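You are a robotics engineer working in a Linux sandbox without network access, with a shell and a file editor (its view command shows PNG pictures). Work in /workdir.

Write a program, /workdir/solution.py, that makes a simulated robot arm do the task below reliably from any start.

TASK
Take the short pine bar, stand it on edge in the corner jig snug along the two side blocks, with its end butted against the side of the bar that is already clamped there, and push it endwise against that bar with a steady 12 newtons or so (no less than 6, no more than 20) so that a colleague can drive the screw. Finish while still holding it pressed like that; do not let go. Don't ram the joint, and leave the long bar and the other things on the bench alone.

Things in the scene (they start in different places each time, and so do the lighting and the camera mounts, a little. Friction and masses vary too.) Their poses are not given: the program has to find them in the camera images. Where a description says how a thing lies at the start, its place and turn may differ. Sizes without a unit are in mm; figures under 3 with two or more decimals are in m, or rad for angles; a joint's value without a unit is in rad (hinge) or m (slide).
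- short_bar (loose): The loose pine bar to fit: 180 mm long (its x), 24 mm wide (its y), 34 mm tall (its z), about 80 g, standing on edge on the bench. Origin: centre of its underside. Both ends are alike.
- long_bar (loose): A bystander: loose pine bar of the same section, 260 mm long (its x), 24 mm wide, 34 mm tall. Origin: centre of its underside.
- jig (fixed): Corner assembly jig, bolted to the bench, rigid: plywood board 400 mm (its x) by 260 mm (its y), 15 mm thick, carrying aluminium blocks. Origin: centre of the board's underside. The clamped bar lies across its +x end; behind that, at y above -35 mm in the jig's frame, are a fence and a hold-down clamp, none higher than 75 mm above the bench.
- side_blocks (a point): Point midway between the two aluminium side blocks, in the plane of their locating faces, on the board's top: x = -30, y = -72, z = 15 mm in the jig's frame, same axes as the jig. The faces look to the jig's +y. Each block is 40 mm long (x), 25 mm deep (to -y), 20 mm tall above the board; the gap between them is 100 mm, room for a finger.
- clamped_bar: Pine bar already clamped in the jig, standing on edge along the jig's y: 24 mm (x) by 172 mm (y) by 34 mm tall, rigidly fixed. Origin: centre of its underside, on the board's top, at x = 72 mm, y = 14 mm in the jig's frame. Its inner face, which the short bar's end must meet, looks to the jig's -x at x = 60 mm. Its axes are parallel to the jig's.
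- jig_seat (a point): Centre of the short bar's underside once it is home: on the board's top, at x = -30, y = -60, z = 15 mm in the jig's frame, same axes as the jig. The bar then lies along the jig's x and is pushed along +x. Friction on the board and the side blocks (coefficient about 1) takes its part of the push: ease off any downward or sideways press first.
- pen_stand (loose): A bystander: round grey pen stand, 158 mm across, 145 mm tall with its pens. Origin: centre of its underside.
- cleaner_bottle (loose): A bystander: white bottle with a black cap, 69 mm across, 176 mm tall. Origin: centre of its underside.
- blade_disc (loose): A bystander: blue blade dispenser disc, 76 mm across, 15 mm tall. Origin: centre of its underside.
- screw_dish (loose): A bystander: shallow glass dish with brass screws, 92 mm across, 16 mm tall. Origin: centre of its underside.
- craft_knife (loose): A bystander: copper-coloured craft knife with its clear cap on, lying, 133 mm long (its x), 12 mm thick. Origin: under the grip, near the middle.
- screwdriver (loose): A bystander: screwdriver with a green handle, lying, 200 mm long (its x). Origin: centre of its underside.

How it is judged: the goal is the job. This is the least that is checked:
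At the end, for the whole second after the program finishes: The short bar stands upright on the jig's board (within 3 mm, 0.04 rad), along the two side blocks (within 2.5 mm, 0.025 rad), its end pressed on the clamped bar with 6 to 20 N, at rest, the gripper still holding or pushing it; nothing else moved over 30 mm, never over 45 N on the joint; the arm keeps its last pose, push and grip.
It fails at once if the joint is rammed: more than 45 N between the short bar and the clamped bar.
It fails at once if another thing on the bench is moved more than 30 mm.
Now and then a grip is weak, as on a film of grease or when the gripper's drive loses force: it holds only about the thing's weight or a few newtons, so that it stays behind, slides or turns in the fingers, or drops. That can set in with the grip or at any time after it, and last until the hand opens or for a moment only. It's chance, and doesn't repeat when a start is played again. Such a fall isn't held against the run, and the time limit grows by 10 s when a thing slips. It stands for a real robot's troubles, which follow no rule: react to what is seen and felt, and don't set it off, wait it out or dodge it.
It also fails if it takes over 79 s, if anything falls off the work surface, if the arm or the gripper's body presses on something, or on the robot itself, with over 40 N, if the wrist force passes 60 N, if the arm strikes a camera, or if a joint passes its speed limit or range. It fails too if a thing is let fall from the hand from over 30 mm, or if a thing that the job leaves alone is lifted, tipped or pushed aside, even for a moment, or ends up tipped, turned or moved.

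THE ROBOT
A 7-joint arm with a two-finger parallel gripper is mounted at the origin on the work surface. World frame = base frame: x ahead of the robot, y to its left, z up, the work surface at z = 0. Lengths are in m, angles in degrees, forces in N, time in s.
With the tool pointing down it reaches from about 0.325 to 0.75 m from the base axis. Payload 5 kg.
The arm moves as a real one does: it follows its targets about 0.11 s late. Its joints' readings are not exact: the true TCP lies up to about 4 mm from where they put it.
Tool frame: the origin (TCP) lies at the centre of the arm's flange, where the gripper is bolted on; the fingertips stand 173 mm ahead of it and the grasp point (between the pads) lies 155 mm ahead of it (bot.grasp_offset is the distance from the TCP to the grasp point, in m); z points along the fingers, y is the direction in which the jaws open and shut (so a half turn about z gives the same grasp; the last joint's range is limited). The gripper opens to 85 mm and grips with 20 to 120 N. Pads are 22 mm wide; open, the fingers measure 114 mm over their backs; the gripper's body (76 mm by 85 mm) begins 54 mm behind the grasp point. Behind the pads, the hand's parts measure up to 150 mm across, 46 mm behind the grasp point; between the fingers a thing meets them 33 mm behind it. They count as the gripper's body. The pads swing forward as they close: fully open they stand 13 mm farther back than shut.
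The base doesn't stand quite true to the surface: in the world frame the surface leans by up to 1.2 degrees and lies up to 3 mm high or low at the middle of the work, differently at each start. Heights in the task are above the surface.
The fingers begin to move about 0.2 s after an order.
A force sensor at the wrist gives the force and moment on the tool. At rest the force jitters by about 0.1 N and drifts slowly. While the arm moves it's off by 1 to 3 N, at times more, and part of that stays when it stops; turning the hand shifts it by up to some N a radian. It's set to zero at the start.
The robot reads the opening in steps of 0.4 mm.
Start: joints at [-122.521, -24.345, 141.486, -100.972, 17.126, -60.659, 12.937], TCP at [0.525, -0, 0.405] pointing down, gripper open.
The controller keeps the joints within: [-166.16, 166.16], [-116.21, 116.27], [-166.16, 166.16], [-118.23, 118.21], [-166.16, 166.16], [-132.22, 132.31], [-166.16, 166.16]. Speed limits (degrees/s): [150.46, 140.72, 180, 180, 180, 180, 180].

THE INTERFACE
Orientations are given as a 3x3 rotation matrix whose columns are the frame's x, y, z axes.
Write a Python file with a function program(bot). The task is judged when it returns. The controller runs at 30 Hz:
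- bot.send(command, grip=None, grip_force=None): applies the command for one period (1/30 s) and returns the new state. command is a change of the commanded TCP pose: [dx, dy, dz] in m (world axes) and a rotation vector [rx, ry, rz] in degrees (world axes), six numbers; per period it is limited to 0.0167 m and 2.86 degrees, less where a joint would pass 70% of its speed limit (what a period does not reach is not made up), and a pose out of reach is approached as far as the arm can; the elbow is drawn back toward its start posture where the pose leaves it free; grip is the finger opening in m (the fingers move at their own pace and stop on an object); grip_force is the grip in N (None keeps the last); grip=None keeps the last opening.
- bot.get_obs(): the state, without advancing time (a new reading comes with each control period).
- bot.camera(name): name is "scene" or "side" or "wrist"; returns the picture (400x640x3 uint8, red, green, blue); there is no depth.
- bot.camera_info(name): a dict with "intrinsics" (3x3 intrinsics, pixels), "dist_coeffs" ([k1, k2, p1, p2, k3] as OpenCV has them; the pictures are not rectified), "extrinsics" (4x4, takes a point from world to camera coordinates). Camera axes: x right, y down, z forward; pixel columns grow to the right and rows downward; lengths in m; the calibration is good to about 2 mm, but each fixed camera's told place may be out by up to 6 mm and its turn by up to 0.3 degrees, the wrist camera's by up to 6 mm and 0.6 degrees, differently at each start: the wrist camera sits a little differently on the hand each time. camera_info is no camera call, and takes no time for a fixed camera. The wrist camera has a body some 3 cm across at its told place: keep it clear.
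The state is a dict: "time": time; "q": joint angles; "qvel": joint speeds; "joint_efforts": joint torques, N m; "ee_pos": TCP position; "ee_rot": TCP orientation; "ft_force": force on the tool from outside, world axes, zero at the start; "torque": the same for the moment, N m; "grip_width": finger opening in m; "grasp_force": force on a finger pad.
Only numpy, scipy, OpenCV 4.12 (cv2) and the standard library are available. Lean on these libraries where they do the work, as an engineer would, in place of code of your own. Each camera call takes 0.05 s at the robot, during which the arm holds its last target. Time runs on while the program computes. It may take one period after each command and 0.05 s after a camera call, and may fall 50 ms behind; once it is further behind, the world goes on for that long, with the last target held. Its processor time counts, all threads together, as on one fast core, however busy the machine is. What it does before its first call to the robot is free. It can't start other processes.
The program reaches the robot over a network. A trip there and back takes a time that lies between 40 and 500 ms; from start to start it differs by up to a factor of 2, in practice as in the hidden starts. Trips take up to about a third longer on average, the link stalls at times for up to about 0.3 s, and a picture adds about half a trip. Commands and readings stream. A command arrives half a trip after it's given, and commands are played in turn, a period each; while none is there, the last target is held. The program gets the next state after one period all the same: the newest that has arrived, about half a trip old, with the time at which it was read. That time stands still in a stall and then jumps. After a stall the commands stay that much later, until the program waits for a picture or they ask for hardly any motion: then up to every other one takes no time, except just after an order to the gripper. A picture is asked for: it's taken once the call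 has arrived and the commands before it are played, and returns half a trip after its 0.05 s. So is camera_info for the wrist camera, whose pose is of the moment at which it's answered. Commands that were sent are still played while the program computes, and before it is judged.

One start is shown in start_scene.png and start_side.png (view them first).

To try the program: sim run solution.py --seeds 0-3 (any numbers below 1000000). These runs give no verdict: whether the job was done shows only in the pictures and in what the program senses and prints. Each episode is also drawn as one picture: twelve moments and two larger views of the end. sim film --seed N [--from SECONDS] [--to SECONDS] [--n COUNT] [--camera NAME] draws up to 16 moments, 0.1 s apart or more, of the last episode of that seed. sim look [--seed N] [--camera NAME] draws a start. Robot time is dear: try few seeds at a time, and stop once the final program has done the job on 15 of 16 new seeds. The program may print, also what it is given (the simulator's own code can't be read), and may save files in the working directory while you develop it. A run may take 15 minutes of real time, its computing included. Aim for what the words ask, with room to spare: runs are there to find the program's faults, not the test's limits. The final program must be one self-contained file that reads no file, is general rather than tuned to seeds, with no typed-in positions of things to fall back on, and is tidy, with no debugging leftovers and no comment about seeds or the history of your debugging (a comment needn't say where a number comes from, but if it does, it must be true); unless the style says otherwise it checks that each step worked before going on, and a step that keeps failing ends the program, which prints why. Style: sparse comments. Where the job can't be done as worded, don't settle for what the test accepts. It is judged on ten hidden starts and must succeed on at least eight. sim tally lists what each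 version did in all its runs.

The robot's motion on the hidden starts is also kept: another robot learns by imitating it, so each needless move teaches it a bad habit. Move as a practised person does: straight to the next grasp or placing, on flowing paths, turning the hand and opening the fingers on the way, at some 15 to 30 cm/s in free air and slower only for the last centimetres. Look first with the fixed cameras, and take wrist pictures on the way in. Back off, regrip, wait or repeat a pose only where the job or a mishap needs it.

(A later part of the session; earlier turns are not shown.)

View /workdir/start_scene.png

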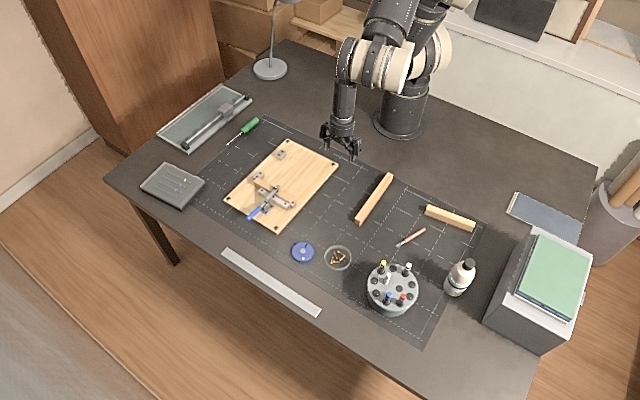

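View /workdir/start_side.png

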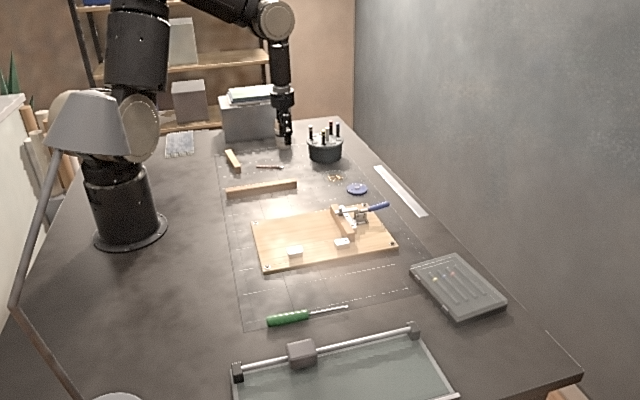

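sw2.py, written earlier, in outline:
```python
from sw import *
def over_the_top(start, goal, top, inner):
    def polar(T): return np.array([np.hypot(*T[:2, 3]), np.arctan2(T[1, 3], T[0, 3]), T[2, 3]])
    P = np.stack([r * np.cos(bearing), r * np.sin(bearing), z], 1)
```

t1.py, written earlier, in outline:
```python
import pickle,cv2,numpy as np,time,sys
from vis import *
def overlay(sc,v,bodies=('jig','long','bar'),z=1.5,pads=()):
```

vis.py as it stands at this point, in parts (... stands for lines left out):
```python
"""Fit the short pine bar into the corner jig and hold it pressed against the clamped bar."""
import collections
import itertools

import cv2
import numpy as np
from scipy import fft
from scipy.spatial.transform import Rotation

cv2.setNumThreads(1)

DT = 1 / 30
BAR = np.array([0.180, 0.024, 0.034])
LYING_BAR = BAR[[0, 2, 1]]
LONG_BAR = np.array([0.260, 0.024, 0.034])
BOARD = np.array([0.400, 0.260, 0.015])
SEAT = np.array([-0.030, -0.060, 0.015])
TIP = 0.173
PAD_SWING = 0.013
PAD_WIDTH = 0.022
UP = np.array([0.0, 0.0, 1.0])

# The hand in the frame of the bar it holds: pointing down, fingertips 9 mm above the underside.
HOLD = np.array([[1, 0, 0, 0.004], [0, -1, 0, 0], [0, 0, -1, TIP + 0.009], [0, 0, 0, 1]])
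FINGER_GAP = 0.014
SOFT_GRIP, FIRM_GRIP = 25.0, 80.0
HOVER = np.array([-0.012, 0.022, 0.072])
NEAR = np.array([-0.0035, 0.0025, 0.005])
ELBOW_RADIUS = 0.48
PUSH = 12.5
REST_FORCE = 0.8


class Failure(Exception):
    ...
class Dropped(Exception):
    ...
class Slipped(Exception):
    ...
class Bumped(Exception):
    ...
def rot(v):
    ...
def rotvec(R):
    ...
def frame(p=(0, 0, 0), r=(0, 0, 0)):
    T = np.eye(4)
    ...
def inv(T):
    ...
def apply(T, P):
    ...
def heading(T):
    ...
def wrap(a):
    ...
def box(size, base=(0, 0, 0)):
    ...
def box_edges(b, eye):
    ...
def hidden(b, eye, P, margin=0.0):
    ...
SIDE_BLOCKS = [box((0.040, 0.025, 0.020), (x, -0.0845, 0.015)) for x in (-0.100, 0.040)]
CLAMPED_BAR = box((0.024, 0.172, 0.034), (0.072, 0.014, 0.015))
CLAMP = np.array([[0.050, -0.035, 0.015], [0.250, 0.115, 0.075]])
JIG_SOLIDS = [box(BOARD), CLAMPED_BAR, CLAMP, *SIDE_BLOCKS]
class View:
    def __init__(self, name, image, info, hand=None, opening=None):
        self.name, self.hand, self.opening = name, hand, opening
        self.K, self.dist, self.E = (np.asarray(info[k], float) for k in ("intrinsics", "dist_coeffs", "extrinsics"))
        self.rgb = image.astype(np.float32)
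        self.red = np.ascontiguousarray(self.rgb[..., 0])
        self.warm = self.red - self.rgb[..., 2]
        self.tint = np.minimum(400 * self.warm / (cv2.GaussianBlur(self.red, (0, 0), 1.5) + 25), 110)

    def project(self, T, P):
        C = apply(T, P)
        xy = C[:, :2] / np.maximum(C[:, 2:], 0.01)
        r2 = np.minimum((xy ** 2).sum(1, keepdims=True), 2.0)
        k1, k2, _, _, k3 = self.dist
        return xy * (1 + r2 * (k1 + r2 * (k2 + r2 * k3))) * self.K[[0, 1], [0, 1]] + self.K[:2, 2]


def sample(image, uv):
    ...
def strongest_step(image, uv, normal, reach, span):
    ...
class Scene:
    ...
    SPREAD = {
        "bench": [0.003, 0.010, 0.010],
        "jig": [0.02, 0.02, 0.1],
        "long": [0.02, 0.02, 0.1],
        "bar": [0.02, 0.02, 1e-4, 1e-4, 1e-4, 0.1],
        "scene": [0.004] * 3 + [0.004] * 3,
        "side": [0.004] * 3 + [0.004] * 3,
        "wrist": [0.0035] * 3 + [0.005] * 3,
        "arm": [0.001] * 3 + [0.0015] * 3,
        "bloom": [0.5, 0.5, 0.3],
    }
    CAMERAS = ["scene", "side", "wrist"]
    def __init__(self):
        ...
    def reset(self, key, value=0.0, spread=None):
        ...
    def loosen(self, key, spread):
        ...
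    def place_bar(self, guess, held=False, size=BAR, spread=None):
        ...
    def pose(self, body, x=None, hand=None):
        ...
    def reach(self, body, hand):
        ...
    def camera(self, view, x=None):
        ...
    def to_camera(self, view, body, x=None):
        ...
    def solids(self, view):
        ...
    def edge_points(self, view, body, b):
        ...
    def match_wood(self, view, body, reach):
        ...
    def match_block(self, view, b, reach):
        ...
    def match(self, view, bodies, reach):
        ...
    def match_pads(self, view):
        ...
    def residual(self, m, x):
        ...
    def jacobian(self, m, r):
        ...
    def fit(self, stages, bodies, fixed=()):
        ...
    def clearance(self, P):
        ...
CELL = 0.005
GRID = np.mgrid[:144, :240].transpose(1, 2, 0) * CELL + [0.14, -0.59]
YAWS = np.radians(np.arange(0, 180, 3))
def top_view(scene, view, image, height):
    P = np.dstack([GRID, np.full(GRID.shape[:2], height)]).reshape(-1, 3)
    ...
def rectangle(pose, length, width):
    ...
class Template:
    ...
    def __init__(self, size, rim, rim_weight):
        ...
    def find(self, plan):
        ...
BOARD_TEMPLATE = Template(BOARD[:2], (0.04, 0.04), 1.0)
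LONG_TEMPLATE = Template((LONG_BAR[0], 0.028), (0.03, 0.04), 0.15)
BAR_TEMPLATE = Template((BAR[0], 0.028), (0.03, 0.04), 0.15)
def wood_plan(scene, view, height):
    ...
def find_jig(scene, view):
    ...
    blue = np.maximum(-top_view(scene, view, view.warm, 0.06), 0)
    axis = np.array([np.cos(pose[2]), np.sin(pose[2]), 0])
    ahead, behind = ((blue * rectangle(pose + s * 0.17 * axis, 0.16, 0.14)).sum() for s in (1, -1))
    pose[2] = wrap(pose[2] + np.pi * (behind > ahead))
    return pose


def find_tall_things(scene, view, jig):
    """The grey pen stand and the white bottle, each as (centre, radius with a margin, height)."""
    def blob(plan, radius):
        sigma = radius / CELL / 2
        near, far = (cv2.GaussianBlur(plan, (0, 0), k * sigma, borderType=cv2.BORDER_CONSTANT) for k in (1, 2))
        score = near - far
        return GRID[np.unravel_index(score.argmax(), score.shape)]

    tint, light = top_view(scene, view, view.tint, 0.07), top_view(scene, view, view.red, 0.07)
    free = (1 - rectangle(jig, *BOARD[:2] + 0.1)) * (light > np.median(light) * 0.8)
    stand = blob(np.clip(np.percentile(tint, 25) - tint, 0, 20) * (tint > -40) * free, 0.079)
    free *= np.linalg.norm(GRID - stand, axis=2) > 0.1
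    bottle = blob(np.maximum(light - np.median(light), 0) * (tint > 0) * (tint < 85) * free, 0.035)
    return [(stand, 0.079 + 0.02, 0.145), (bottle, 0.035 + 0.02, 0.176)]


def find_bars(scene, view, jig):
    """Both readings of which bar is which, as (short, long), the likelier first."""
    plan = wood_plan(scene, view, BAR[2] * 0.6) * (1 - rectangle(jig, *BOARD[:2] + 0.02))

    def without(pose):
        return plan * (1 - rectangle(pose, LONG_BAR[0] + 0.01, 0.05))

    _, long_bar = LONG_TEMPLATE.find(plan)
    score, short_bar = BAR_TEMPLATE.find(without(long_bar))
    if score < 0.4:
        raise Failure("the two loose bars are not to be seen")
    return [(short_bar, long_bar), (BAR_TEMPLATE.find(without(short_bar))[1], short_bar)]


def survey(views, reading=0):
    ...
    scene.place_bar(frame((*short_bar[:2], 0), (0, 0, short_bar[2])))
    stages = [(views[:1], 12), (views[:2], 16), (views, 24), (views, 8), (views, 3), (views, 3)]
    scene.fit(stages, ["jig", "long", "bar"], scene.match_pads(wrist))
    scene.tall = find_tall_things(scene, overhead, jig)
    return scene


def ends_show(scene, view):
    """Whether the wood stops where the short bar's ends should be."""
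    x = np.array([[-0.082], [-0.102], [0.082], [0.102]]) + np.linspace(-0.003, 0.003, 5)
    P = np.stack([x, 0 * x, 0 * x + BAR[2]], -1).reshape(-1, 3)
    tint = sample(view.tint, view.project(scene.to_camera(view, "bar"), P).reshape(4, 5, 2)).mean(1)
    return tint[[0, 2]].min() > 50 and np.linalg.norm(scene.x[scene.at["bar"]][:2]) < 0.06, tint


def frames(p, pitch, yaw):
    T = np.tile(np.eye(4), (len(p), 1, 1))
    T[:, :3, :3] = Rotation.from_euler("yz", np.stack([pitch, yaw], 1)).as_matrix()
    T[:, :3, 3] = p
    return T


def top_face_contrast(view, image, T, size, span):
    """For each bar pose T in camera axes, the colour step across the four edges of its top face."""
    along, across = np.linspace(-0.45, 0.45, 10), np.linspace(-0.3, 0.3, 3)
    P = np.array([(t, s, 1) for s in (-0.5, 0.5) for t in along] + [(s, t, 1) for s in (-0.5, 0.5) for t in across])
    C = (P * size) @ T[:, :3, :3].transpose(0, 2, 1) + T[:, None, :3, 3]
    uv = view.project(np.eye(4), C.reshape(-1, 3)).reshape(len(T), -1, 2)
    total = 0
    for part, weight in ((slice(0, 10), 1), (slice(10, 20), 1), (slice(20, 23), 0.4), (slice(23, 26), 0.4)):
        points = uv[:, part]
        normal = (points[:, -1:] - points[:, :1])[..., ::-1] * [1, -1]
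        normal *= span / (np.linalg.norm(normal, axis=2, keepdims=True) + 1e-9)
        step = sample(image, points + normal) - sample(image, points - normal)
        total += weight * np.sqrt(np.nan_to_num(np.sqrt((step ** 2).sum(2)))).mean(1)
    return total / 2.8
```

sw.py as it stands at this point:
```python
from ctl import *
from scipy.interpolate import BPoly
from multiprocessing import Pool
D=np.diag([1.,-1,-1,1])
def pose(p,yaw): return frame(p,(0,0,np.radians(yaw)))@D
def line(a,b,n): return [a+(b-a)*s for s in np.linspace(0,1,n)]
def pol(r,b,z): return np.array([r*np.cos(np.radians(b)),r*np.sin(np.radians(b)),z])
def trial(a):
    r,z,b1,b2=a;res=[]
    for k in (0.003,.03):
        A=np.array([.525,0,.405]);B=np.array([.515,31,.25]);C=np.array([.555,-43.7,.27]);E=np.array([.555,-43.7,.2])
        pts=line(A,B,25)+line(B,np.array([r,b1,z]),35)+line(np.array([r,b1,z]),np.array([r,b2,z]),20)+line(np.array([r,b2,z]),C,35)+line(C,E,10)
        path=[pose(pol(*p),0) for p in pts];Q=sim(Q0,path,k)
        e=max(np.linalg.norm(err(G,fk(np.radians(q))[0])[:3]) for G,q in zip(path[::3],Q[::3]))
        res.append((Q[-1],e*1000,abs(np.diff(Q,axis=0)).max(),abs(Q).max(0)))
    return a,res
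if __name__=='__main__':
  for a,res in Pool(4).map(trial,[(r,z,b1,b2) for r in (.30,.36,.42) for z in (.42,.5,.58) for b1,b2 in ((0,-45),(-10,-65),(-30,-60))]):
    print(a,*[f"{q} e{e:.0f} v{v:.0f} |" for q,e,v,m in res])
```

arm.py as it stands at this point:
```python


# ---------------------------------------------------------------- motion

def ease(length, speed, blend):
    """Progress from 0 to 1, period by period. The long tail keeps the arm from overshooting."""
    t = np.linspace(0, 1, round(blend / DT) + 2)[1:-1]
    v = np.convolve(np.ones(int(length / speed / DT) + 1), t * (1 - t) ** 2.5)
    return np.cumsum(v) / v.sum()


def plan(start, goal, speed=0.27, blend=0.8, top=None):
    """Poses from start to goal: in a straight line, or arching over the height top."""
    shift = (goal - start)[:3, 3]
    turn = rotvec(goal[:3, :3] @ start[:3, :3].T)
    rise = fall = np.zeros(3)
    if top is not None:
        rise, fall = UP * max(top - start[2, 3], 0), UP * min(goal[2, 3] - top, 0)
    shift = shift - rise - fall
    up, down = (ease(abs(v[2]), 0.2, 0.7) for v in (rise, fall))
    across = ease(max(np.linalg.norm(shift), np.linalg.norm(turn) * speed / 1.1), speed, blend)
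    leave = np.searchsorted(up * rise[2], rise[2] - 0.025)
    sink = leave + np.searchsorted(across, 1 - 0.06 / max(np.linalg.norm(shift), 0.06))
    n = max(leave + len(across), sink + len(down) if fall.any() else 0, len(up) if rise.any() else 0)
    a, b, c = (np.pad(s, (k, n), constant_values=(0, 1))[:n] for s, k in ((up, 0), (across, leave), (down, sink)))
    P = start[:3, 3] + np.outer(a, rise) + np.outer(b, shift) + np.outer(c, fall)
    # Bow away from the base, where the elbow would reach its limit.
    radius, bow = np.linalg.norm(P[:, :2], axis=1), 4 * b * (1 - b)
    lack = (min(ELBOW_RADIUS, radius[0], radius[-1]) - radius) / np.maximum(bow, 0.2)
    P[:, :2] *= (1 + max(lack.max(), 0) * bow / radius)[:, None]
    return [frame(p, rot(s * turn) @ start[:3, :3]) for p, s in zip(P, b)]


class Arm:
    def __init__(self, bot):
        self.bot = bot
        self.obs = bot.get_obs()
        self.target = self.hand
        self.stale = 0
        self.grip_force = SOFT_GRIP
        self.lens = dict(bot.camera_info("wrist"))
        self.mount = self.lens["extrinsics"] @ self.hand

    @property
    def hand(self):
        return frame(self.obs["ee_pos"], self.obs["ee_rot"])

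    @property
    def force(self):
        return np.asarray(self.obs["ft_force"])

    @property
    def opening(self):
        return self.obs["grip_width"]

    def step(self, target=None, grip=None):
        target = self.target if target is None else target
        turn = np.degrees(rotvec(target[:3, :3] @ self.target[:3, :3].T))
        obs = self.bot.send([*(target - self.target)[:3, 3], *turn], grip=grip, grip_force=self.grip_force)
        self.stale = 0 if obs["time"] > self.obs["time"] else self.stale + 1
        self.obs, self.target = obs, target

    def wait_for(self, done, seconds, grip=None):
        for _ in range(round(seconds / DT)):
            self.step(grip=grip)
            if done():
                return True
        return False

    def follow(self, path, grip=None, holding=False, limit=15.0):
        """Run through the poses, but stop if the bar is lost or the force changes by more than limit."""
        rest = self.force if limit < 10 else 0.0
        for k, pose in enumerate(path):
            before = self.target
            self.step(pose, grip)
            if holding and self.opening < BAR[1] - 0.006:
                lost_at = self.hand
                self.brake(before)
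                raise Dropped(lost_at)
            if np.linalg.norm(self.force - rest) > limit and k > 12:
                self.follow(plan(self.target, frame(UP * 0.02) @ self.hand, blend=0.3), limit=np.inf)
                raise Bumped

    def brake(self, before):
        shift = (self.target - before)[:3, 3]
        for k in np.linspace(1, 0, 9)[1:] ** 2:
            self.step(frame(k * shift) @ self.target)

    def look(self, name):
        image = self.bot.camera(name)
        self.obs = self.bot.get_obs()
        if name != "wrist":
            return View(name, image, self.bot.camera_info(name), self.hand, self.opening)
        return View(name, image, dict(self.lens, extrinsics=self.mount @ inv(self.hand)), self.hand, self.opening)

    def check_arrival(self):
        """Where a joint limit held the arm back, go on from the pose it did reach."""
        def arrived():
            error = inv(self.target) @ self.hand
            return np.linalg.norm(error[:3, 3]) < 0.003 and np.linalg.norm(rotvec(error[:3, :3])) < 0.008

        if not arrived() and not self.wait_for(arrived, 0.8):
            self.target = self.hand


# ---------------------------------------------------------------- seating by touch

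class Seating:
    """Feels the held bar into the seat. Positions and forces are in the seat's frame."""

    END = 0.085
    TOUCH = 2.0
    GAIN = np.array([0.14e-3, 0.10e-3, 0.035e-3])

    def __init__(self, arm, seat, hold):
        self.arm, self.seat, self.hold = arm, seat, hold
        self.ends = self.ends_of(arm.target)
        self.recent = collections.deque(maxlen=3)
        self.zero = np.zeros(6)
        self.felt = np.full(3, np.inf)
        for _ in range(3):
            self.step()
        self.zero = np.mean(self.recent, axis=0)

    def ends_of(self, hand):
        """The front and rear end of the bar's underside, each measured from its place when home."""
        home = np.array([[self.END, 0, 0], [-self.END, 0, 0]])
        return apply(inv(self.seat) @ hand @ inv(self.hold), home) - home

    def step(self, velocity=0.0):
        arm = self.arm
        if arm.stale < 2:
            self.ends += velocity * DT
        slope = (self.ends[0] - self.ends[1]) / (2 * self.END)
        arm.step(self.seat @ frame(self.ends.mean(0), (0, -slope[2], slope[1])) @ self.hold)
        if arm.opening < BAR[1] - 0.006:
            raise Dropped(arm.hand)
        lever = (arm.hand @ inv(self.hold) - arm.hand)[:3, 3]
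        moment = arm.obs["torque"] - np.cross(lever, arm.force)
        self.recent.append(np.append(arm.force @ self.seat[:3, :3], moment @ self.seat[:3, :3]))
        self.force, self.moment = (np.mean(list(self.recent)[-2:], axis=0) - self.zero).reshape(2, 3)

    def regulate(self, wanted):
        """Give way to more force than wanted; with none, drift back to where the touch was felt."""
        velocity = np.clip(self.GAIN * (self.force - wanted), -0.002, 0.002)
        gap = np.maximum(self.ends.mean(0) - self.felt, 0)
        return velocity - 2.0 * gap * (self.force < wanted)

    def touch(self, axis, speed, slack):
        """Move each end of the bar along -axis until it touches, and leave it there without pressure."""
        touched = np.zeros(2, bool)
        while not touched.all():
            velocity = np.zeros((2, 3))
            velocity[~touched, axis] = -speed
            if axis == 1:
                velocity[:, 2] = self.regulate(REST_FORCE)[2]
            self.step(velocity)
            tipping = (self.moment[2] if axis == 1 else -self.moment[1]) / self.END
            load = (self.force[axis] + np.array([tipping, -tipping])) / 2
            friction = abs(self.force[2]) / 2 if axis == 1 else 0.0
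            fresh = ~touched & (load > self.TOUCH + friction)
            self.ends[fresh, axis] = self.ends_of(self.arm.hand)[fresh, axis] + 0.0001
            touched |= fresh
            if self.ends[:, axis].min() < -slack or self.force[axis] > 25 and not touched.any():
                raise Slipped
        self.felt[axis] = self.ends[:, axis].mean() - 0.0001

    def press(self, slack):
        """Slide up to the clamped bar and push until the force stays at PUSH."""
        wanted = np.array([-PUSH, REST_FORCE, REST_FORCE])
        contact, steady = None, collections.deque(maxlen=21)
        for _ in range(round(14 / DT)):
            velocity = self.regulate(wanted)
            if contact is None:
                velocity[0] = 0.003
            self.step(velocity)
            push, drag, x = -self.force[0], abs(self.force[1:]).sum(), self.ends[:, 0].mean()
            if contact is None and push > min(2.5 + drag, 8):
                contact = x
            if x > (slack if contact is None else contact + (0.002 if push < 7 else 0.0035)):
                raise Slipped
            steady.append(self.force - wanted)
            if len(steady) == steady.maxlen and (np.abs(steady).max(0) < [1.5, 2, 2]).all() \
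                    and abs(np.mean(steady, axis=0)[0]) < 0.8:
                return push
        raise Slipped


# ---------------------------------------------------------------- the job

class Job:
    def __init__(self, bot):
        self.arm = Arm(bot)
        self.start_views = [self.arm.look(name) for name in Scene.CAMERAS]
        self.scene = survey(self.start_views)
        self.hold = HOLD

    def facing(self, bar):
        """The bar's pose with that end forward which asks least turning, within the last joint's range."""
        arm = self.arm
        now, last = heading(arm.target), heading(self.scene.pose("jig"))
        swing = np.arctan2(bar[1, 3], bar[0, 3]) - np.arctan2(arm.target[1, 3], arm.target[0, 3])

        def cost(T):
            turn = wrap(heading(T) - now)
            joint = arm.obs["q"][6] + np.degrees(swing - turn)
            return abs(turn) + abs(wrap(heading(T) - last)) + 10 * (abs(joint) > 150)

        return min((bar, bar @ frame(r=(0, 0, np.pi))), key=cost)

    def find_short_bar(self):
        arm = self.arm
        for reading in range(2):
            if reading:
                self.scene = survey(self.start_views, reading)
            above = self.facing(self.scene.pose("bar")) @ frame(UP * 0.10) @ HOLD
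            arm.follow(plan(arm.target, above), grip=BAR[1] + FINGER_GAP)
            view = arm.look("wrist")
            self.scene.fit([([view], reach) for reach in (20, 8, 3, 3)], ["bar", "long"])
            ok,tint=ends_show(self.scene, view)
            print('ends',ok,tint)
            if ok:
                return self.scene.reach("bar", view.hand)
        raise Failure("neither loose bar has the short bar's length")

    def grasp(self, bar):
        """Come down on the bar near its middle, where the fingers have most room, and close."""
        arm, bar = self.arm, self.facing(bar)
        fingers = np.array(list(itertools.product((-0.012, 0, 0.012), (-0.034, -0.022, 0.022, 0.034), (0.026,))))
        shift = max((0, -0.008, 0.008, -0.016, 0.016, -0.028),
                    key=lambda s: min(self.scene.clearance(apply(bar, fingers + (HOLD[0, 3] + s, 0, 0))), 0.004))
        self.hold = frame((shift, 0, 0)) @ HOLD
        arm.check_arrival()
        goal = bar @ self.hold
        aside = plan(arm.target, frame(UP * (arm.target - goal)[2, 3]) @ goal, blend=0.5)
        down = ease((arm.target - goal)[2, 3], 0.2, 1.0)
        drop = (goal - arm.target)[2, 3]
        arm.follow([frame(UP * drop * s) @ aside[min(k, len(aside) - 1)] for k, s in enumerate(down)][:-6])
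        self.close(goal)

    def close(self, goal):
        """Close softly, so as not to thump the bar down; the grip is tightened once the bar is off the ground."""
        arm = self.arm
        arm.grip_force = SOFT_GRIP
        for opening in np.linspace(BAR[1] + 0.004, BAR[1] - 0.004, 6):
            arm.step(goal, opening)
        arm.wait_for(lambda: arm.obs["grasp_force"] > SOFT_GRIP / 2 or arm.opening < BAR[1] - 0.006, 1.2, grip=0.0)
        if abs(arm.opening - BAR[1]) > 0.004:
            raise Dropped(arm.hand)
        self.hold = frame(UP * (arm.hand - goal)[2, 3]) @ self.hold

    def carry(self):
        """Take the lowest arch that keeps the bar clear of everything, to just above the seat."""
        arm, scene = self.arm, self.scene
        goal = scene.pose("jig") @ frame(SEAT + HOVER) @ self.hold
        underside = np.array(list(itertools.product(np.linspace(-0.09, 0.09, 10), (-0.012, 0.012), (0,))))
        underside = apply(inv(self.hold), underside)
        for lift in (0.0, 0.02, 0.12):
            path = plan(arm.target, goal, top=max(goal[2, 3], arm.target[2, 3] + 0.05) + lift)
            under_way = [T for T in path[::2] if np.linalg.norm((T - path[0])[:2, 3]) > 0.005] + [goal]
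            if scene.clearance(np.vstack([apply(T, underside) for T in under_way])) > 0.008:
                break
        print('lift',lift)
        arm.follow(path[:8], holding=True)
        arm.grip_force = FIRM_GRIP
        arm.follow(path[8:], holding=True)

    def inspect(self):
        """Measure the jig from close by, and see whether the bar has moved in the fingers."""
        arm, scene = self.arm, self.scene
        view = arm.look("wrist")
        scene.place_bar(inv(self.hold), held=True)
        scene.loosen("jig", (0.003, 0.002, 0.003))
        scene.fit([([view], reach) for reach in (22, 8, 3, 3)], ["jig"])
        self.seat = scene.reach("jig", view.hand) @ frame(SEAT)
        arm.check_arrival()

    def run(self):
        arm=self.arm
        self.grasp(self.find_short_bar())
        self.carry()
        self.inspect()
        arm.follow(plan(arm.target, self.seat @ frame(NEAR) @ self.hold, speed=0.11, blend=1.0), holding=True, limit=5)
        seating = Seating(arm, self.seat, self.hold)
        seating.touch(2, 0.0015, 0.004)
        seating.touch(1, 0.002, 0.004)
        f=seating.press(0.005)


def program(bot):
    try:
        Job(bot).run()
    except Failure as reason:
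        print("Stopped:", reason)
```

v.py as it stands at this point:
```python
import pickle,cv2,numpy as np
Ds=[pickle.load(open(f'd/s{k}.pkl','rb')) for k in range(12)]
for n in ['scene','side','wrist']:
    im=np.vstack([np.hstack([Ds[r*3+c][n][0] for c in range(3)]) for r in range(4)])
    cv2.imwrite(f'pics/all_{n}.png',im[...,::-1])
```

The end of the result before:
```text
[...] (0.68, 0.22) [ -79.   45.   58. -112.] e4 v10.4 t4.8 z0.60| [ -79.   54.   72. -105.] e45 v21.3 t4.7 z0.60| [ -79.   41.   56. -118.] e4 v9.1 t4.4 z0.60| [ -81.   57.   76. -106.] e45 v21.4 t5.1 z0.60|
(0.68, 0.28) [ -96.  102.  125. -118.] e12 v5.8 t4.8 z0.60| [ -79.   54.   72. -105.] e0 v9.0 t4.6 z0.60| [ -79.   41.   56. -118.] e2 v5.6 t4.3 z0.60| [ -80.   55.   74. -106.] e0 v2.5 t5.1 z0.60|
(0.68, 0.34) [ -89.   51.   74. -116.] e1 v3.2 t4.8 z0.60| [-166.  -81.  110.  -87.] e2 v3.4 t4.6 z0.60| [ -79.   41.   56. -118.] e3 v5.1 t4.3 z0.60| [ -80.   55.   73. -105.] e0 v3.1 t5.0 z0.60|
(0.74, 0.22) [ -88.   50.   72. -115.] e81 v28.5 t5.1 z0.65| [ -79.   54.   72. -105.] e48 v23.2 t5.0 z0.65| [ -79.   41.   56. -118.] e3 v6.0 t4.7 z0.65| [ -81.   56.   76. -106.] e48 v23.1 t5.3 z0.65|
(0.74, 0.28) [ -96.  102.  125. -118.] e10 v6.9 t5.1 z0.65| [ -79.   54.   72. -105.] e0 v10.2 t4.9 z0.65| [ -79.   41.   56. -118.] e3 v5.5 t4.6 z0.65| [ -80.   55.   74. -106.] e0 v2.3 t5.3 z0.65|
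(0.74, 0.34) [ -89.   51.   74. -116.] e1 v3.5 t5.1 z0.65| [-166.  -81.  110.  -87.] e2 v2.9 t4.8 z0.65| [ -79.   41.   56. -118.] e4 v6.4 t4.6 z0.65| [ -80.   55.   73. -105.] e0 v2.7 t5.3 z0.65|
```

```bash
cd /workdir; cat > sw3.py <<'E'
from sw2 import *
def over(start, goal, z, r1, b1, r2, b2):
    def polar(T): return np.array([np.hypot(*T[:2, 3]), np.arctan2(T[1, 3], T[0, 3]), T[2, 3]])
    a, b = polar(start), polar(goal)
    up=np.array([0,0,1.])
    knots = [a, a + 0.15*up, (r1, b1, z), (r1, (b1+b2)/2, z), (r2, b2, z), b+0.15*up, b]
    r, bearing, z = BPoly(np.array(knots)[:, None], [0, 1])(np.linspace(0, 1, 200)).T
    P = np.stack([r * np.cos(bearing), r * np.sin(bearing), z], 1)
    arc = np.append(0, np.cumsum(np.linalg.norm(np.diff(P, axis=0), axis=1)))
    turn = rotvec(goal[:3, :3] @ start[:3, :3].T)
    return [frame([np.interp(s * arc[-1], arc, c) for c in P.T], rot(s * turn) @ start[:3, :3]) for s in ease(arc[-1], 0.27, 0.8)]
CASES=[]
for k,B,C in ((0.003,(.515,37,.18),(.555,-43.7)),(.03,(.6,18,.18),(.6,-38)),(.03,(.49,10,.18),(.52,-44.5)),(.003,(.6,43,.18),(.6,-38)),(.003,(.55,10,.18),(.58,-40)),(.03,(.5,40,.18),(.55,-42))):
    B=pose(pol(*B),50);E=pose(pol(*C,.2),-10);H=frame((-.007,.024,.07))@E
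    CASES.append((k,B,H,E,np.radians(sim(Q0,plan(pose((.525,0,.405),0),B),k)[-1])))
def trial(a):
    res=[]
    for k,B,H,E,q in CASES:
        p1=over(B,H,*a);Q=sim(q,p1+plan(H,E,.1)[::2],k)
        res.append((Q[-1,1],abs(np.diff(Q[:len(p1)],axis=0)).max(),len(p1)/30))
        if not 30<Q[-1,1]<65: return 99,a,res
    return max(r[1] for r in res),a,res
if __name__=='__main__':
  g=np.random.default_rng(0)
  R=Pool(4).map(trial,[tuple(g.uniform([.58,.2,-.3,.25,-1.5],[.74,.42,.5,.5,-.7]).round(2)) for i in range(240)],2)
  print(sum(r[0]<99 for r in R))
  for v,a,res in sorted(R,key=lambda r:r[0])[:14]: print(round(v,1),[float(x) for x in a],*[f"{q:.0f} v{v:.1f} t{t:.1f}|" for q,v,t in res])
E
time OMP_NUM_THREADS=1 python3 sw3.py
```

```text
78
5.3 [0.74, 0.38, -0.2, 0.46, -1.29] 51 v2.5 t5.5| 55 v5.3 t5.3| 40 v4.9 t4.9| 56 v1.6 t5.8| 54 v1.7 t5.0| 49 v3.6 t5.5|
5.5 [0.66, 0.4, -0.25, 0.46, -1.45] 51 v1.8 t5.3| 55 v5.5 t5.1| 40 v4.6 t4.6| 55 v2.4 t5.7| 53 v2.5 t4.8| 49 v3.6 t5.4|
5.7 [0.69, 0.41, -0.2, 0.47, -1.45] 51 v1.7 t5.5| 55 v5.7 t5.2| 40 v4.6 t4.8| 55 v2.1 t5.8| 53 v2.1 t4.9| 49 v3.1 t5.5|
5.8 [0.63, 0.37, -0.07, 0.44, -1.49] 51 v2.3 t5.2| 55 v5.8 t5.0| 40 v4.4 t4.5| 57 v2.3 t5.6| 54 v2.4 t4.7| 49 v4.2 t5.2|
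6.4 [0.73, 0.3, 0.32, 0.38, -1.35] 51 v4.4 t5.3| 55 v6.1 t5.2| 40 v6.4 t4.9| 62 v1.5 t5.7| 58 v2.1 t5.0| 49 v4.1 t5.3|
6.5 [0.65, 0.32, -0.21, 0.35, -1.5] 51 v2.4 t5.2| 55 v5.0 t5.1| 40 v6.5 t4.6| 59 v1.9 t5.6| 56 v2.1 t4.8| 49 v4.5 t5.2|
6.5 [0.69, 0.3, 0.11, 0.45, -1.43] 51 v3.4 t5.2| 55 v5.1 t5.1| 40 v6.5 t4.7| 60 v1.6 t5.6| 57 v2.1 t4.9| 49 v5.4 t5.3|
6.5 [0.68, 0.31, -0.17, 0.42, -1.25] 51 v3.0 t5.1| 55 v6.5 t5.0| 40 v6.4 t4.5| 59 v1.9 t5.5| 55 v2.1 t4.7| 49 v5.3 t5.1|
6.6 [0.64, 0.33, 0.1, 0.41, -1.44] 51 v2.8 t5.1| 55 v6.0 t4.9| 40 v6.6 t4.5| 59 v2.0 t5.5| 56 v2.1 t4.7| 49 v5.0 t5.1|
6.6 [0.66, 0.32, -0.07, 0.36, -1.46] 51 v2.7 t5.2| 55 v5.2 t5.0| 40 v6.6 t4.6| 59 v1.9 t5.6| 56 v2.1 t4.8| 49 v4.6 t5.2|
6.7 [0.71, 0.29, 0.39, 0.44, -1.34] 51 v3.9 t5.3| 55 v6.7 t5.1| 40 v6.2 t4.8| 62 v1.5 t5.6| 58 v2.2 t4.9| 49 v6.5 t5.3|
6.8 [0.7, 0.32, 0.36, 0.39, -1.4] 51 v3.9 t5.3| 55 v5.8 t5.1| 40 v6.8 t4.8| 61 v1.6 t5.6| 58 v2.0 t4.9| 49 v4.7 t5.3|
6.8 [0.62, 0.39, -0.16, 0.37, -1.39] 51 v1.9 t5.0| 55 v6.8 t4.8| 40 v6.1 t4.4| 56 v2.6 t5.5| 54 v2.8 t4.6| 49 v5.4 t5.1|
6.9 [0.6, 0.34, -0.08, 0.35, -1.36] 51 v2.2 t4.9| 55 v6.9 t4.7| 40 v6.5 t4.2| 58 v2.4 t5.3| 55 v2.7 t4.4| 49 v6.3 t4.9|

real	0m57.458s
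user	3m41.329s
sys	0m0.212s
```

```bash
cd /workdir; python3 - <<'E'
s=open('vis.py').read()
s=s.replace("from scipy.spatial","from scipy.interpolate import BPoly\nfrom scipy.spatial")
s=s.replace("NEAR = np.array([-0.0035, 0.0025, 0.005])","NEAR = np.array([-0.0035, 0.0025, 0.003])\nSAG = 0.002")
s=s.replace("SOFT_GRIP, FIRM_GRIP = 25.0, 80.0","SOFT_GRIP, FIRM_GRIP = 20.0, 80.0")
a=s.index("def find_tall_things");b=s.index("def find_bars")
s=s[:a]+'''def find_tall_things(scene, view, jig):
    """Likely places of the grey pen stand and the white bottle, as (centre, radius with a margin, height)."""
    def blobs(plan, radius):
        sigma = radius / CELL / 2
        near, far = (cv2.GaussianBlur(plan, (0, 0), k * sigma) for k in (1, 2))
        score = near - far
        peaks = (score == cv2.dilate(score, np.ones((15, 15)))) & (score > 0.6 * score[:, 20:-5].max())
        return GRID[peaks]

    tint, light = top_view(scene, view, view.tint, 0.07), top_view(scene, view, view.red, 0.07)
    free = 1 - rectangle(jig, *BOARD[:2] + 0.1)
    grey = np.clip(np.percentile(tint, 25) - tint, 0, 20) * (tint > -40) * free
    white = np.maximum(light - np.median(light), 0) * (tint > 0) * (tint < 85) * free
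    return [(p, 0.099, 0.145) for p in blobs(grey, 0.079)] + [(p, 0.055, 0.176) for p in blobs(white, 0.035)]


'''+s[b:]
a=s.index("def ends_show")
s=s[:a]+'''def ends_show(scene, view):
    """Whether there is wood that stops at both places where the short bar should end."""
    x = np.outer([-1, 1], np.linspace(0.085, 0.097, 13))
    P = np.stack([x, 0 * x, 0 * x + BAR[2]], -1).reshape(-1, 3)
    uv = view.project(scene.to_camera(view, "bar"), P).reshape(2, -1, 2)
    return sample(view.tint, uv)[:, 0].min() > 50 and np.ptp(sample(view.red, uv), axis=1).min() > 20


def frames(p, pitch, yaw):
    T = np.tile(np.eye(4), (len(p), 1, 1))
    T[:, :3, :3] = Rotation.from_euler("yz", np.stack([pitch, yaw], 1)).as_matrix()
    T[:, :3, 3] = p
    return T


def top_face_contrast(view, T, size, span, rear=-0.45):
    """For each bar pose T in camera axes, how plainly the edges of its top face show."""
    along, across = np.linspace(rear, 0.45, 10), np.linspace(-0.3, 0.3, 3)
    ends = (0.5, -0.5) if rear < -0.4 else (0.5,)
    edges = [[(t, s, 1) for t in along] for s in (-0.5, 0.5)] + [[(s, t, 1) for t in across] for s in ends]
    total = 0
    for edge in edges:
        C = (np.array(edge) * size) @ T[:, :3, :3].transpose(0, 2, 1) + T[:, None, :3, 3]
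        uv = view.project(np.eye(4), C.reshape(-1, 3)).reshape(len(T), -1, 2)
        normal = (uv[:, -1:] - uv[:, :1])[..., ::-1] * [1, -1]
        normal *= span / (np.linalg.norm(normal, axis=2, keepdims=True) + 1e-9)
        step = sample(view.colour(span), uv + normal) - sample(view.colour(span), uv - normal)
        total += (step ** 2).sum(2).mean(1) * 0 + ((step ** 2).sum(2) ** 0.25).mean(1) * (1 if len(edge) > 3 else 0.5)
    return total


def search(score, low, high, count, spans):
    """Best score and parameters within the bounds: a random scatter, then ever finer ones about the leaders."""
    rng = np.random.default_rng(0)
    X = rng.uniform(low, high, (count, len(low)))
    spread = np.subtract(high, low) / count ** (1 / 3)
    for span in spans:
        scores = score(X, span)
        leaders = X[np.argsort(-scores)[:40]]
        X = np.vstack([leaders, np.clip(np.repeat(leaders, 12, 0) + rng.normal(0, spread, (480, len(low))), low, high)])
        spread *= 0.6
    return scores.max(), leaders[0]


def bar_in_fingers(scene, view, hold):
    """How the bar has slid and turned between the pads, as a pose in its own former frame; None if it has not."""
    T = scene.to_camera(view, "hand") @ inv(hold)
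    pads = frame((hold[0, 3], 0, 0.02))

    def poses(X):
        return pads @ frames(X[:, :3], X[:, 3], X[:, 4]) @ inv(pads)

    def score(X, span):
        return top_face_contrast(view, T @ poses(X), BAR, span, rear=-0.3)

    play = np.array([0.002, 0.001, 0.002, 0.025, 0.008])
    still, _ = search(score, -play, play, 200, (1.5, 1, 1))
    moved, X = search(score, [-0.03, -0.001, -0.022, -0.6, -0.008], [0.02, 0.001, 0.002, 0.6, 0.008], 2500,
                      (2.5, 2, 1.5, 1, 1, 1))
    print('inhand',round(float(still),2),round(float(moved),2),X*1000,_*1000)
    return poses(X[None])[0] if moved > 1.08 * still else None


def find_fallen_bar(scene, views, near):
    """Pose and section (on edge, or lying on its side) of the bar where it came to rest."""
    bench = scene.pose("bench")
    heights = LONG_BAR[2] * (rectangle(scene.x[scene.at["long"]], *LONG_BAR[:2]) > 0.5)
    for b in JIG_SOLIDS:
        centre = apply(inv(bench) @ scene.pose("jig"), b.mean(0))
        size = (b[1] - b[0])[:2]
        heights = np.maximum(heights, b[1, 2] * (rectangle((*centre[:2], scene.x[scene.at["jig"]][2]), *size) > 0.5))
    heights = heights.astype(np.float32)
    along, slopes = np.linspace(-0.087, 0.087, 19, dtype=np.float32), np.linspace(-0.4, 0.4, 41, dtype=np.float32)

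    def poses(X):
        axis = np.stack([np.cos(X[:, 2]), np.sin(X[:, 2])], 1)
        cells = (X[:, None, :2] + along[:, None] * axis[:, None] - GRID[0, 0]) / CELL
        under = cv2.remap(heights, cells[..., ::-1].astype(np.float32), None, cv2.INTER_NEAREST)
        middle = np.stack([(under - m * along).max(1) + 1e-4 * abs(m) for m in slopes], 1)
        return frames(np.column_stack([X[:, :2], middle.min(1)]), -np.arctan(slopes[middle.argmin(1)]), X[:, 2])

    found = []
    for size in (BAR, LYING_BAR):
        def score(X, span):
            total, T = 0, poses(X)
            for view in views:
                wrist = view.name == "wrist"
                C = scene.to_camera(view, "bench") @ T
                total += top_face_contrast(view, C, size, span if wrist else max(1, span / 3)) * (2 if wrist else 1)
                if wrist:
                    top = C[:, None, :3] @ np.array([(x, 0, size[2], 1) for x in along[1::4]])[:, :, None]
                    uv = view.project(np.eye(4), top.reshape(-1, 3)).reshape(len(T), -1, 2)
                    wood = (sample(view.tint, uv) > 50).mean(1)
            return total * (1 + wood) / 2

        reach = np.array([0.11, 0.11, 1.2])
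        value, X = search(score, near - reach, near + reach, 14000, (5, 4, 3, 2, 1.5, 1, 1, 1))
        found.append((value, poses(X[None])[0], size))
    print('fallen',[(round(float(f[0]),1),f[1][:3,3]*1000,np.degrees(rotvec(f[1][:3,:3]))) for f in found])
    return max(found, key=lambda f: f[0])
'''
s=s.replace("(step ** 2).sum(2).mean(1) * 0 + ","")
s=s.replace('''
    def project(self, T, P):''','''        self.blurred = {}

    def colour(self, span):
        """The picture smoothed for edges of this half-width, with hue counting for more than brightness."""
        if span not in self.blurred:
            mix = np.array([[0.33, 0.34, 0.33], [2, -2, 0], [0, 1, -1]], np.float32)
            self.blurred[span] = cv2.GaussianBlur(cv2.transform(self.rgb, mix), (0, 0), 0.6 * span)
        return self.blurred[span]

    def project(self, T, P):''')
open('vis.py','w').write(s)

s=open('arm.py').read()
s=s.replace('''class Arm:''','''def elbow_must_swap(arm, goal):
    """Whether the first joint would run out of range at the goal, with the elbow on its present side."""
    radius, bearing = np.hypot(*goal[:2, 3]), np.degrees(np.arctan2(goal[1, 3], goal[0, 3]))
    return arm.obs["q"][1] < 0 and bearing < -39.5 + 80 * (radius - 0.555)


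def plan_elbow_swap(start, goal):
    """A high arch near the base: the upper arm passes through the upright and leans to the other side."""
    a, b = (np.array([np.hypot(*T[:2, 3]), np.arctan2(T[1, 3], T[0, 3]), T[2, 3]]) for T in (start, goal))
    knots = [a, a + 0.15 * UP, (0.38, -0.2, 0.66), (0.38, -0.82, 0.66), (0.45, -1.45, 0.66), b + 0.15 * UP, b]
    radius, bearing, z = BPoly(np.array(knots)[:, None], [0, 1])(np.linspace(0, 1, 200)).T
    P = np.stack([radius * np.cos(bearing), radius * np.sin(bearing), z], 1)
    arc = np.append(0, np.cumsum(np.linalg.norm(np.diff(P, axis=0), axis=1)))
    turn = rotvec(goal[:3, :3] @ start[:3, :3].T)
    return [frame([np.interp(s * arc[-1], arc, c) for c in P.T], rot(s * turn) @ start[:3, :3])
            for s in ease(arc[-1], 0.27, 0.8)]


class Arm:''')
s=s.replace('''                self.follow(plan(self.target, frame(UP * 0.02) @ self.hand, blend=0.3), limit=np.inf)
                raise Bumped
''','''                met_at = self.hand
                self.follow(plan(self.target, frame(UP * 0.015) @ met_at, blend=0.3), limit=np.inf)
                raise Bumped(met_at)
''')
s=s.replace('''        if not arrived() and not self.wait_for(arrived, 0.8):
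            self.target = self.hand
''','''        if arrived() or self.wait_for(arrived, 0.8):
            return True
        self.target = self.hand
        return False

    def look_from(self, path, grip=None, holding=False):
        """Follow the path and take a wrist picture at its end."""
        for _ in range(3):
            self.follow(path, grip, holding)
            view = self.look("wrist")
            if self.check_arrival():
                return view
            path = plan(self.target, path[-1], speed=0.15)
        raise Failure("the arm cannot reach the work")
''')
s=s.replace('''"""Where a joint limit held the arm back, go on from the pose it did reach."""''','''"""Whether the arm is at its target. If a joint limit held it back, its pose becomes the target."""''')
a=s.index("# ---------------------------------------------------------------- seating")
s=s[:a]+'''# ---------------------------------------------------------------- seating by touch

class Seating:
    """Feels the held bar into the seat. Positions and forces are in the seat's frame."""

    END = 0.085
    TOUCH = 2.0
    CLEAR = 0.0004
    GAIN = np.array([0.14e-3, 0.10e-3, 0.035e-3])
    WANTED = np.array([-PUSH, REST_FORCE, REST_FORCE])

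    def __init__(self, arm, seat, hold):
        self.arm, self.seat, self.hold = arm, seat, hold
        self.ends = self.ends_of(arm.target)
        self.felt = np.full(3, np.inf)
        self.recent = collections.deque(maxlen=3)
        self.zero = np.zeros(6)
        for _ in range(3):
            self.step()
        self.zero = np.mean(self.recent, axis=0)

    def ends_of(self, hand):
        """The front and rear end of the bar's underside, each measured from its place when home."""
        home = np.array([[self.END, 0, 0], [-self.END, 0, 0]])
        return apply(inv(self.seat) @ hand @ inv(self.hold), home) - home

    def step(self, velocity=0.0):
        arm = self.arm
        if arm.stale < 2:
            self.ends += velocity * DT
        slope = (self.ends[0] - self.ends[1]) / (2 * self.END)
        arm.step(self.seat @ frame(self.ends.mean(0), (0, -slope[2], slope[1])) @ self.hold)
        if arm.opening < BAR[1] - 0.006:
            raise Dropped(arm.hand)
        lever = (arm.hand @ inv(self.hold) - arm.hand)[:3, 3]
        moment = arm.obs["torque"] - np.cross(lever, arm.force)
        self.recent.append(np.append(arm.force @ self.seat[:3, :3], moment @ self.seat[:3, :3]))
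        self.force, self.moment = (np.mean(list(self.recent)[-2:], axis=0) - self.zero).reshape(2, 3)

    def give_way(self):
        return np.clip(self.GAIN * (self.force - self.WANTED), -0.002, 0.002)

    def touch(self, axis, speed):
        """Move each end of the bar along -axis until it touches, then ease off."""
        contact = np.full(2, np.nan)
        while np.isnan(contact).any():
            free = np.isnan(contact)
            velocity = np.zeros((2, 3))
            velocity[free, axis] = -speed
            if axis == 1:
                velocity[:, 2] = max(self.give_way()[2], 0)
            self.step(velocity)
            tipping = (self.moment[2] if axis == 1 else -self.moment[1]) / self.END
            load = (self.force[axis] + np.array([tipping, -tipping])) / 2
            fresh = free & (load > self.TOUCH + (abs(self.force[2]) / 2 if axis == 1 else 0))
            actual = self.ends_of(self.arm.hand)[:, axis]
            contact[fresh] = actual[fresh]
            if fresh.any() and free.all():
                self.ends[:, axis] += (actual - self.ends[:, axis]).mean()
            if self.ends[:, axis].min() < -0.0045:
                raise Slipped
        self.felt[axis] = contact.mean()
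        for _ in range(round(1.0 / DT)):
            velocity = np.zeros((2, 3))
            velocity[:, axis] = np.clip((contact + self.CLEAR - self.ends[:, axis]) / DT, -0.003, 0.003)
            self.step(velocity)
            if abs(velocity).max() < 1e-4 and self.force[axis] < 2 * self.TOUCH:
                break

    def press(self):
        """Slide up to the clamped bar and push until the force stays at PUSH, the bar just resting otherwise."""
        contact, errors = None, collections.deque(maxlen=21)
        for _ in range(round(15 / DT)):
            gap = np.maximum(self.ends_of(self.arm.hand).mean(0) - self.felt - 0.0001, 0)
            velocity = self.give_way() - gap * (self.force < self.WANTED)
            if contact is None:
                velocity[0], velocity[2] = 0.003, max(velocity[2], 0)
            self.step(velocity)
            push, drag, x = -self.force[0], abs(self.force[1:]).sum(), self.ends[:, 0].mean()
            if contact is None and push > min(2.5 + drag, 8):
                contact = x
            if x > (0.006 if contact is None else contact + (0.002 if push < 7 else 0.0035)):
                raise Slipped
            errors.append(self.force - self.WANTED)
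            if len(errors) == errors.maxlen and (np.abs(errors).max(0) < [1.5, 2, 2]).all():
                if x < -0.006:
                    raise Failure("the bar is stuck short of the clamped bar")
                return push
        raise Slipped


# ---------------------------------------------------------------- the job

class Job:
    def __init__(self, bot):
        self.arm = Arm(bot)
        self.start_views = [self.arm.look(name) for name in Scene.CAMERAS]
        self.scene = survey(self.start_views)
        self.hold = HOLD
        self.seat = None

    def facing(self, bar):
        """The bar's pose with that end forward which asks least turning, within the last joint's range."""
        arm = self.arm
        now, last = heading(arm.target), heading(self.scene.pose("jig"))
        swing = np.arctan2(bar[1, 3], bar[0, 3]) - np.arctan2(arm.target[1, 3], arm.target[0, 3])

        def cost(T):
            turn = wrap(heading(T) - now)
            joint = arm.obs["q"][6] + np.degrees(swing - turn)
            return abs(turn) + abs(wrap(heading(T) - last)) + 10 * (abs(joint) > 150)

        return min((bar, bar @ frame(r=(0, 0, np.pi))), key=cost)

    def find_short_bar(self):
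        for reading in range(2):
            if reading:
                self.scene = survey(self.start_views, reading)
            above = self.facing(self.scene.pose("bar")) @ frame(UP * 0.10) @ HOLD
            view = self.arm.look_from(plan(self.arm.target, above), grip=BAR[1] + FINGER_GAP)
            self.scene.fit([([view], reach) for reach in (20, 8, 3, 3)], ["bar", "long"])
            if ends_show(self.scene, view):
                return self.scene.reach("bar", view.hand)
        raise Failure("neither loose bar has the short bar's length")

    def find_again(self, hand):
        """Look for the bar about the place where it left the hand."""
        arm, scene = self.arm, self.scene
        lost = hand @ inv(self.hold)
        near = np.append(lost[:2, 3], heading(lost))
        for _ in range(3):
            above = frame((*near[:2], 0.13), (0, 0, near[2])) @ HOLD
            wrist = arm.look_from(plan(arm.target, above, top=above[2, 3]), grip=0.085)
            views = [arm.look("scene"), arm.look("side"), wrist]
            scene.reset("arm")
            plainness, bar, size = find_fallen_bar(scene, views, near)
            centred = np.linalg.norm(bar[:2, 3] - near[:2]) < 0.06
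            if plainness > 40 and centred:
                return scene.pose("bench") @ bar, size
            near[:2] = bar[:2, 3]
        raise Failure("the fallen bar is not to be found")

    def grasp(self, bar):
        """Come down on the bar near its middle, where the fingers have room, and close."""
        arm, bar = self.arm, self.facing(bar)
        fingers = np.array(list(itertools.product((-0.012, 0, 0.012), (-0.034, -0.022, 0.022, 0.034), (0.016,))))
        room = {shift: self.scene.clearance(apply(bar, fingers + (HOLD[0, 3] + shift, 0, 0)))
                for shift in (0, -0.008, 0.008, -0.016, 0.016, -0.028)}
        self.hold = frame((max(room, key=lambda shift: min(room[shift], 0.004)), 0, 0)) @ HOLD
        goal = bar @ self.hold
        height = (arm.target - goal)[2, 3]
        aside = plan(arm.target, frame(UP * height) @ goal, blend=0.5)
        down = ease(height, 0.2, 1.0)[:-4]
        down = np.pad(down, (max(len(aside) - 18, 0), 0))
        path = [frame(-UP * height * s) @ aside[min(k, len(aside) - 1)] for k, s in enumerate(down)]
        arm.follow(path, grip=BAR[1] + FINGER_GAP)
        self.close(goal)

    def close(self, goal):
        """Close softly and begin to rise at once, so as not to bear down on the bar."""
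        arm = self.arm
        arm.grip_force = SOFT_GRIP
        for opening in np.linspace(BAR[1] + 0.004, BAR[1] - 0.004, 6):
            arm.step(goal, opening)
        for k in range(round(1.2 / DT)):
            arm.step(frame(UP * 0.0001 * min(k, 12)) @ goal, grip=0.0)
            if arm.obs["grasp_force"] > SOFT_GRIP / 3 or arm.opening < BAR[1] - 0.006:
                break
        if abs(arm.opening - BAR[1]) > 0.004:
            raise Dropped(arm.hand)
        self.hold = frame(UP * ((arm.hand - goal)[2, 3] + SAG)) @ self.hold

    def carry(self):
        """Take the lowest arch that keeps the bar clear of everything, to above the seat, and look there."""
        arm, scene = self.arm, self.scene
        seat = scene.pose("jig") @ frame(SEAT)
        goal = seat @ frame(HOVER) @ self.hold
        underside = apply(inv(self.hold), list(itertools.product(np.linspace(-0.09, 0.09, 10), (-0.012, 0.012), (0,))))
        for lift in (0.0, 0.02, 0.12):
            path = plan(arm.target, goal, top=max(goal[2, 3], arm.target[2, 3] + 0.05) + lift)
            under_way = [T for T in path[::2] if np.linalg.norm((T - path[0])[:2, 3]) > 0.005] + [goal]
            if scene.clearance(np.vstack([apply(T, underside) for T in under_way])) > 0.008:
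                break
        if elbow_must_swap(arm, seat):
            path = plan_elbow_swap(arm.target, goal)
        print('lift',lift,elbow_must_swap(arm, seat))
        arm.follow(path[:6], holding=True)
        arm.grip_force = FIRM_GRIP
        return arm.look_from(path[6:], holding=True)

    def lower(self, view):
        """Measure the jig and the bar in the fingers, and bring the bar to just short of the seat."""
        arm, scene = self.arm, self.scene
        scene.place_bar(inv(self.hold), held=True)
        scene.loosen("jig", (0.003, 0.002, 0.003))
        scene.fit([([view], reach) for reach in (22, 8, 3, 3)], ["jig"])
        self.seat = scene.reach("jig", view.hand) @ frame(SEAT)
        slip = bar_in_fingers(scene, view, self.hold)
        near = NEAR
        if slip is not None:
            self.hold, near = inv(slip) @ self.hold, NEAR + (-0.004, 0.002, 0.005)
        try:
            arm.follow(plan(arm.target, self.seat @ frame(near) @ self.hold, 0.11, 1.0), holding=True, limit=5)
        except Bumped as bump:
            height = (inv(self.seat) @ bump.args[0] @ inv(self.hold))[2, 3]
            self.hold = frame(UP * max(height - 0.002, 0)) @ self.hold
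            arm.follow(plan(arm.target, self.seat @ frame(NEAR + (-0.004, 0.002, 0.004)) @ self.hold), holding=True)
            return False
        return slip is None

    def regrip(self):
        """Let the bar rest on the board and take it afresh."""
        arm = self.arm
        x, y, _ = (inv(self.seat) @ arm.hand @ inv(self.hold))[:3, 3]
        bar = self.seat @ frame((min(x, 0), max(y, 0), 0))
        if not arm.wait_for(lambda: arm.opening > BAR[1] + 0.008, 1.5, grip=BAR[1] + FINGER_GAP):
            raise Failure("the fingers do not open")
        self.hold = HOLD
        arm.follow(plan(arm.target, bar @ HOLD, speed=0.05, blend=0.6))
        self.close(bar @ HOLD)
        clear = bar @ frame((-0.002, 0.001, 0.002)) @ self.hold
        path = plan(arm.target, clear, blend=0.6)
        arm.follow(path[:6], holding=True)
        arm.grip_force = FIRM_GRIP
        arm.follow(path[6:], holding=True)

    def seat_bar(self, sure):
        for _ in range(4):
            try:
                seating = Seating(self.arm, self.seat, self.hold)
                seating.touch(2, 0.0015)
                if sure:
                    seating.touch(1, 0.002)
                    return seating.press()
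            except Slipped:
                pass
            print("The bar has moved in the fingers; taking it afresh.")
            self.regrip()
            sure = True
        raise Failure("the bar keeps slipping in the fingers")

    def run(self):
        bar = self.find_short_bar()
        for _ in range(4):
            try:
                self.grasp(bar)
                return self.seat_bar(self.lower(self.carry()))
            except Dropped as drop:
                print("The bar is not in the fingers; looking for it.")
                bar, size = self.find_again(drop.args[0])
                if size is LYING_BAR:
                    raise Failure("lying")
        raise Failure("the bar keeps falling from the fingers")


def program(bot):
    try:
        print(f"The bar is seated and held against the clamped bar with {Job(bot).run():.1f} N.")
    except Failure as reason:
        print(f"Stopped: {reason}.")
    except Bumped:
        print("Stopped: the hand met an obstacle.")
'''
open('arm.py','w').write(s)
E
cat > ih.py <<'E'
import sys,glob
from t1 import *
for f in sys.argv[1:]:
    log,pics,sd,hold=pickle.load(open(f,'rb'))
    sc=Scene();sc.__dict__.update(sd);v=View(*pics[4][:5])
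    if hold[2,3]<.1835: hold=frame(UP*.002)@hold
    t=time.process_time();bar_in_fingers(sc,v,hold);print('   ',f,time.process_time()-t,hold[2,3],len(sc.tall))
E
python3 ih.py d/e?????.pkl; python3 - <<'E'
from t1 import *
for k in range(12):
    D=pickle.load(open(f'd/s{k}.pkl','rb'));o=D['obs']
    V=[View(n,*D[n],frame(o['ee_pos'],o['ee_rot']),o['grip_width']) for n in Scene.CAMERAS]
    sc=survey(V);print(k,*[(t[0]*1000).round().astype(int).tolist()+[t[2]] for t in sc.tall])
E
```

```text
inhand 13.15 13.76 [  0.8  -0.1  -5.6 -58.9   3.8] [-0.2  0.2 -1.4  8.8 -2.1]
    d/e10822.pkl 0.04179450799999995 0.184 2
inhand 11.9 12.53 [  1.7  -0.7  -5.2 -73.    8. ] [ 0.7 -0.4 -0.9 -3.3  3.2]
    d/e26444.pkl 0.03425215799999992 0.1845421618374544 2
inhand 12.94 13.54 [ 0.7 -0.4 -9.  20.3 -5.5] [  0.4   0.   -1.6 -18.7   1.7]
    d/e40749.pkl 0.03279643099999996 0.18434307786894874 2
inhand 13.39 13.56 [ -0.1  -0.4  -3.6 -78.2   7.9] [ -1.1  -0.3  -1.6 -12.1   1.2]
    d/e42495.pkl 0.03234769500000012 0.184 2
inhand 12.66 12.89 [  1.4  -0.2  -7.2 -45.9   3.6] [  0.4  -0.1  -0.5 -14.2   1.2]
    d/e43267.pkl 0.03371113300000017 0.184 2
inhand 12.08 13.31 [  4.9  -0.3  -5.  -41.3  -5.2] [-1.6 -0.2 -1.8 13.1 -3.7]
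    d/e50909.pkl 0.033133821999999924 0.18358751907449872 2
inhand 12.72 13.08 [ -0.4  -0.5  -2.4 -60.2   6.8] [ -0.7  -0.4  -1.4 -25.    5.8]
    d/e59679.pkl 0.03239423999999991 0.18450130513754617 2
0 [215, 605, 0.145] [265, -145, 0.145] [445, -430, 0.145] [705, 505, 0.145] [855, -490, 0.145] [750, 345, 0.176]
1 [200, 605, 0.145] [605, 490, 0.145] [855, -480, 0.145] [735, 390, 0.176]
2 [205, 605, 0.145] [755, 345, 0.145] [855, -485, 0.145] [595, 490, 0.176]
3 [205, 605, 0.145] [740, 315, 0.145] [855, -485, 0.145] [640, 490, 0.176]
4 [190, 605, 0.145] [735, 325, 0.145] [855, -470, 0.145] [615, 505, 0.176]
5 [200, 605, 0.145] [435, -440, 0.145] [655, 485, 0.145] [855, -490, 0.145] [695, 350, 0.176]
6 [200, 605, 0.145] [470, -420, 0.145] [710, 340, 0.145] [855, -485, 0.145] [590, -590, 0.176] [635, 515, 0.176] [660, 360, 0.176] [680, -590, 0.176]
7 [210, 605, 0.145] [235, -170, 0.145] [660, 485, 0.145] [855, -485, 0.145] [755, 370, 0.176]
8 [210, 605, 0.145] [395, -430, 0.145] [720, 355, 0.145] [855, -490, 0.145] [585, 470, 0.176]
9 [210, 605, 0.145] [645, 520, 0.145] [855, -490, 0.145] [715, 375, 0.176]
10 [200, 605, 0.145] [570, 495, 0.145] [855, -475, 0.145] [680, 370, 0.176]
11 [200, 605, 0.145] [710, 390, 0.145] [855, -485, 0.145] [685, 545, 0.176]
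```

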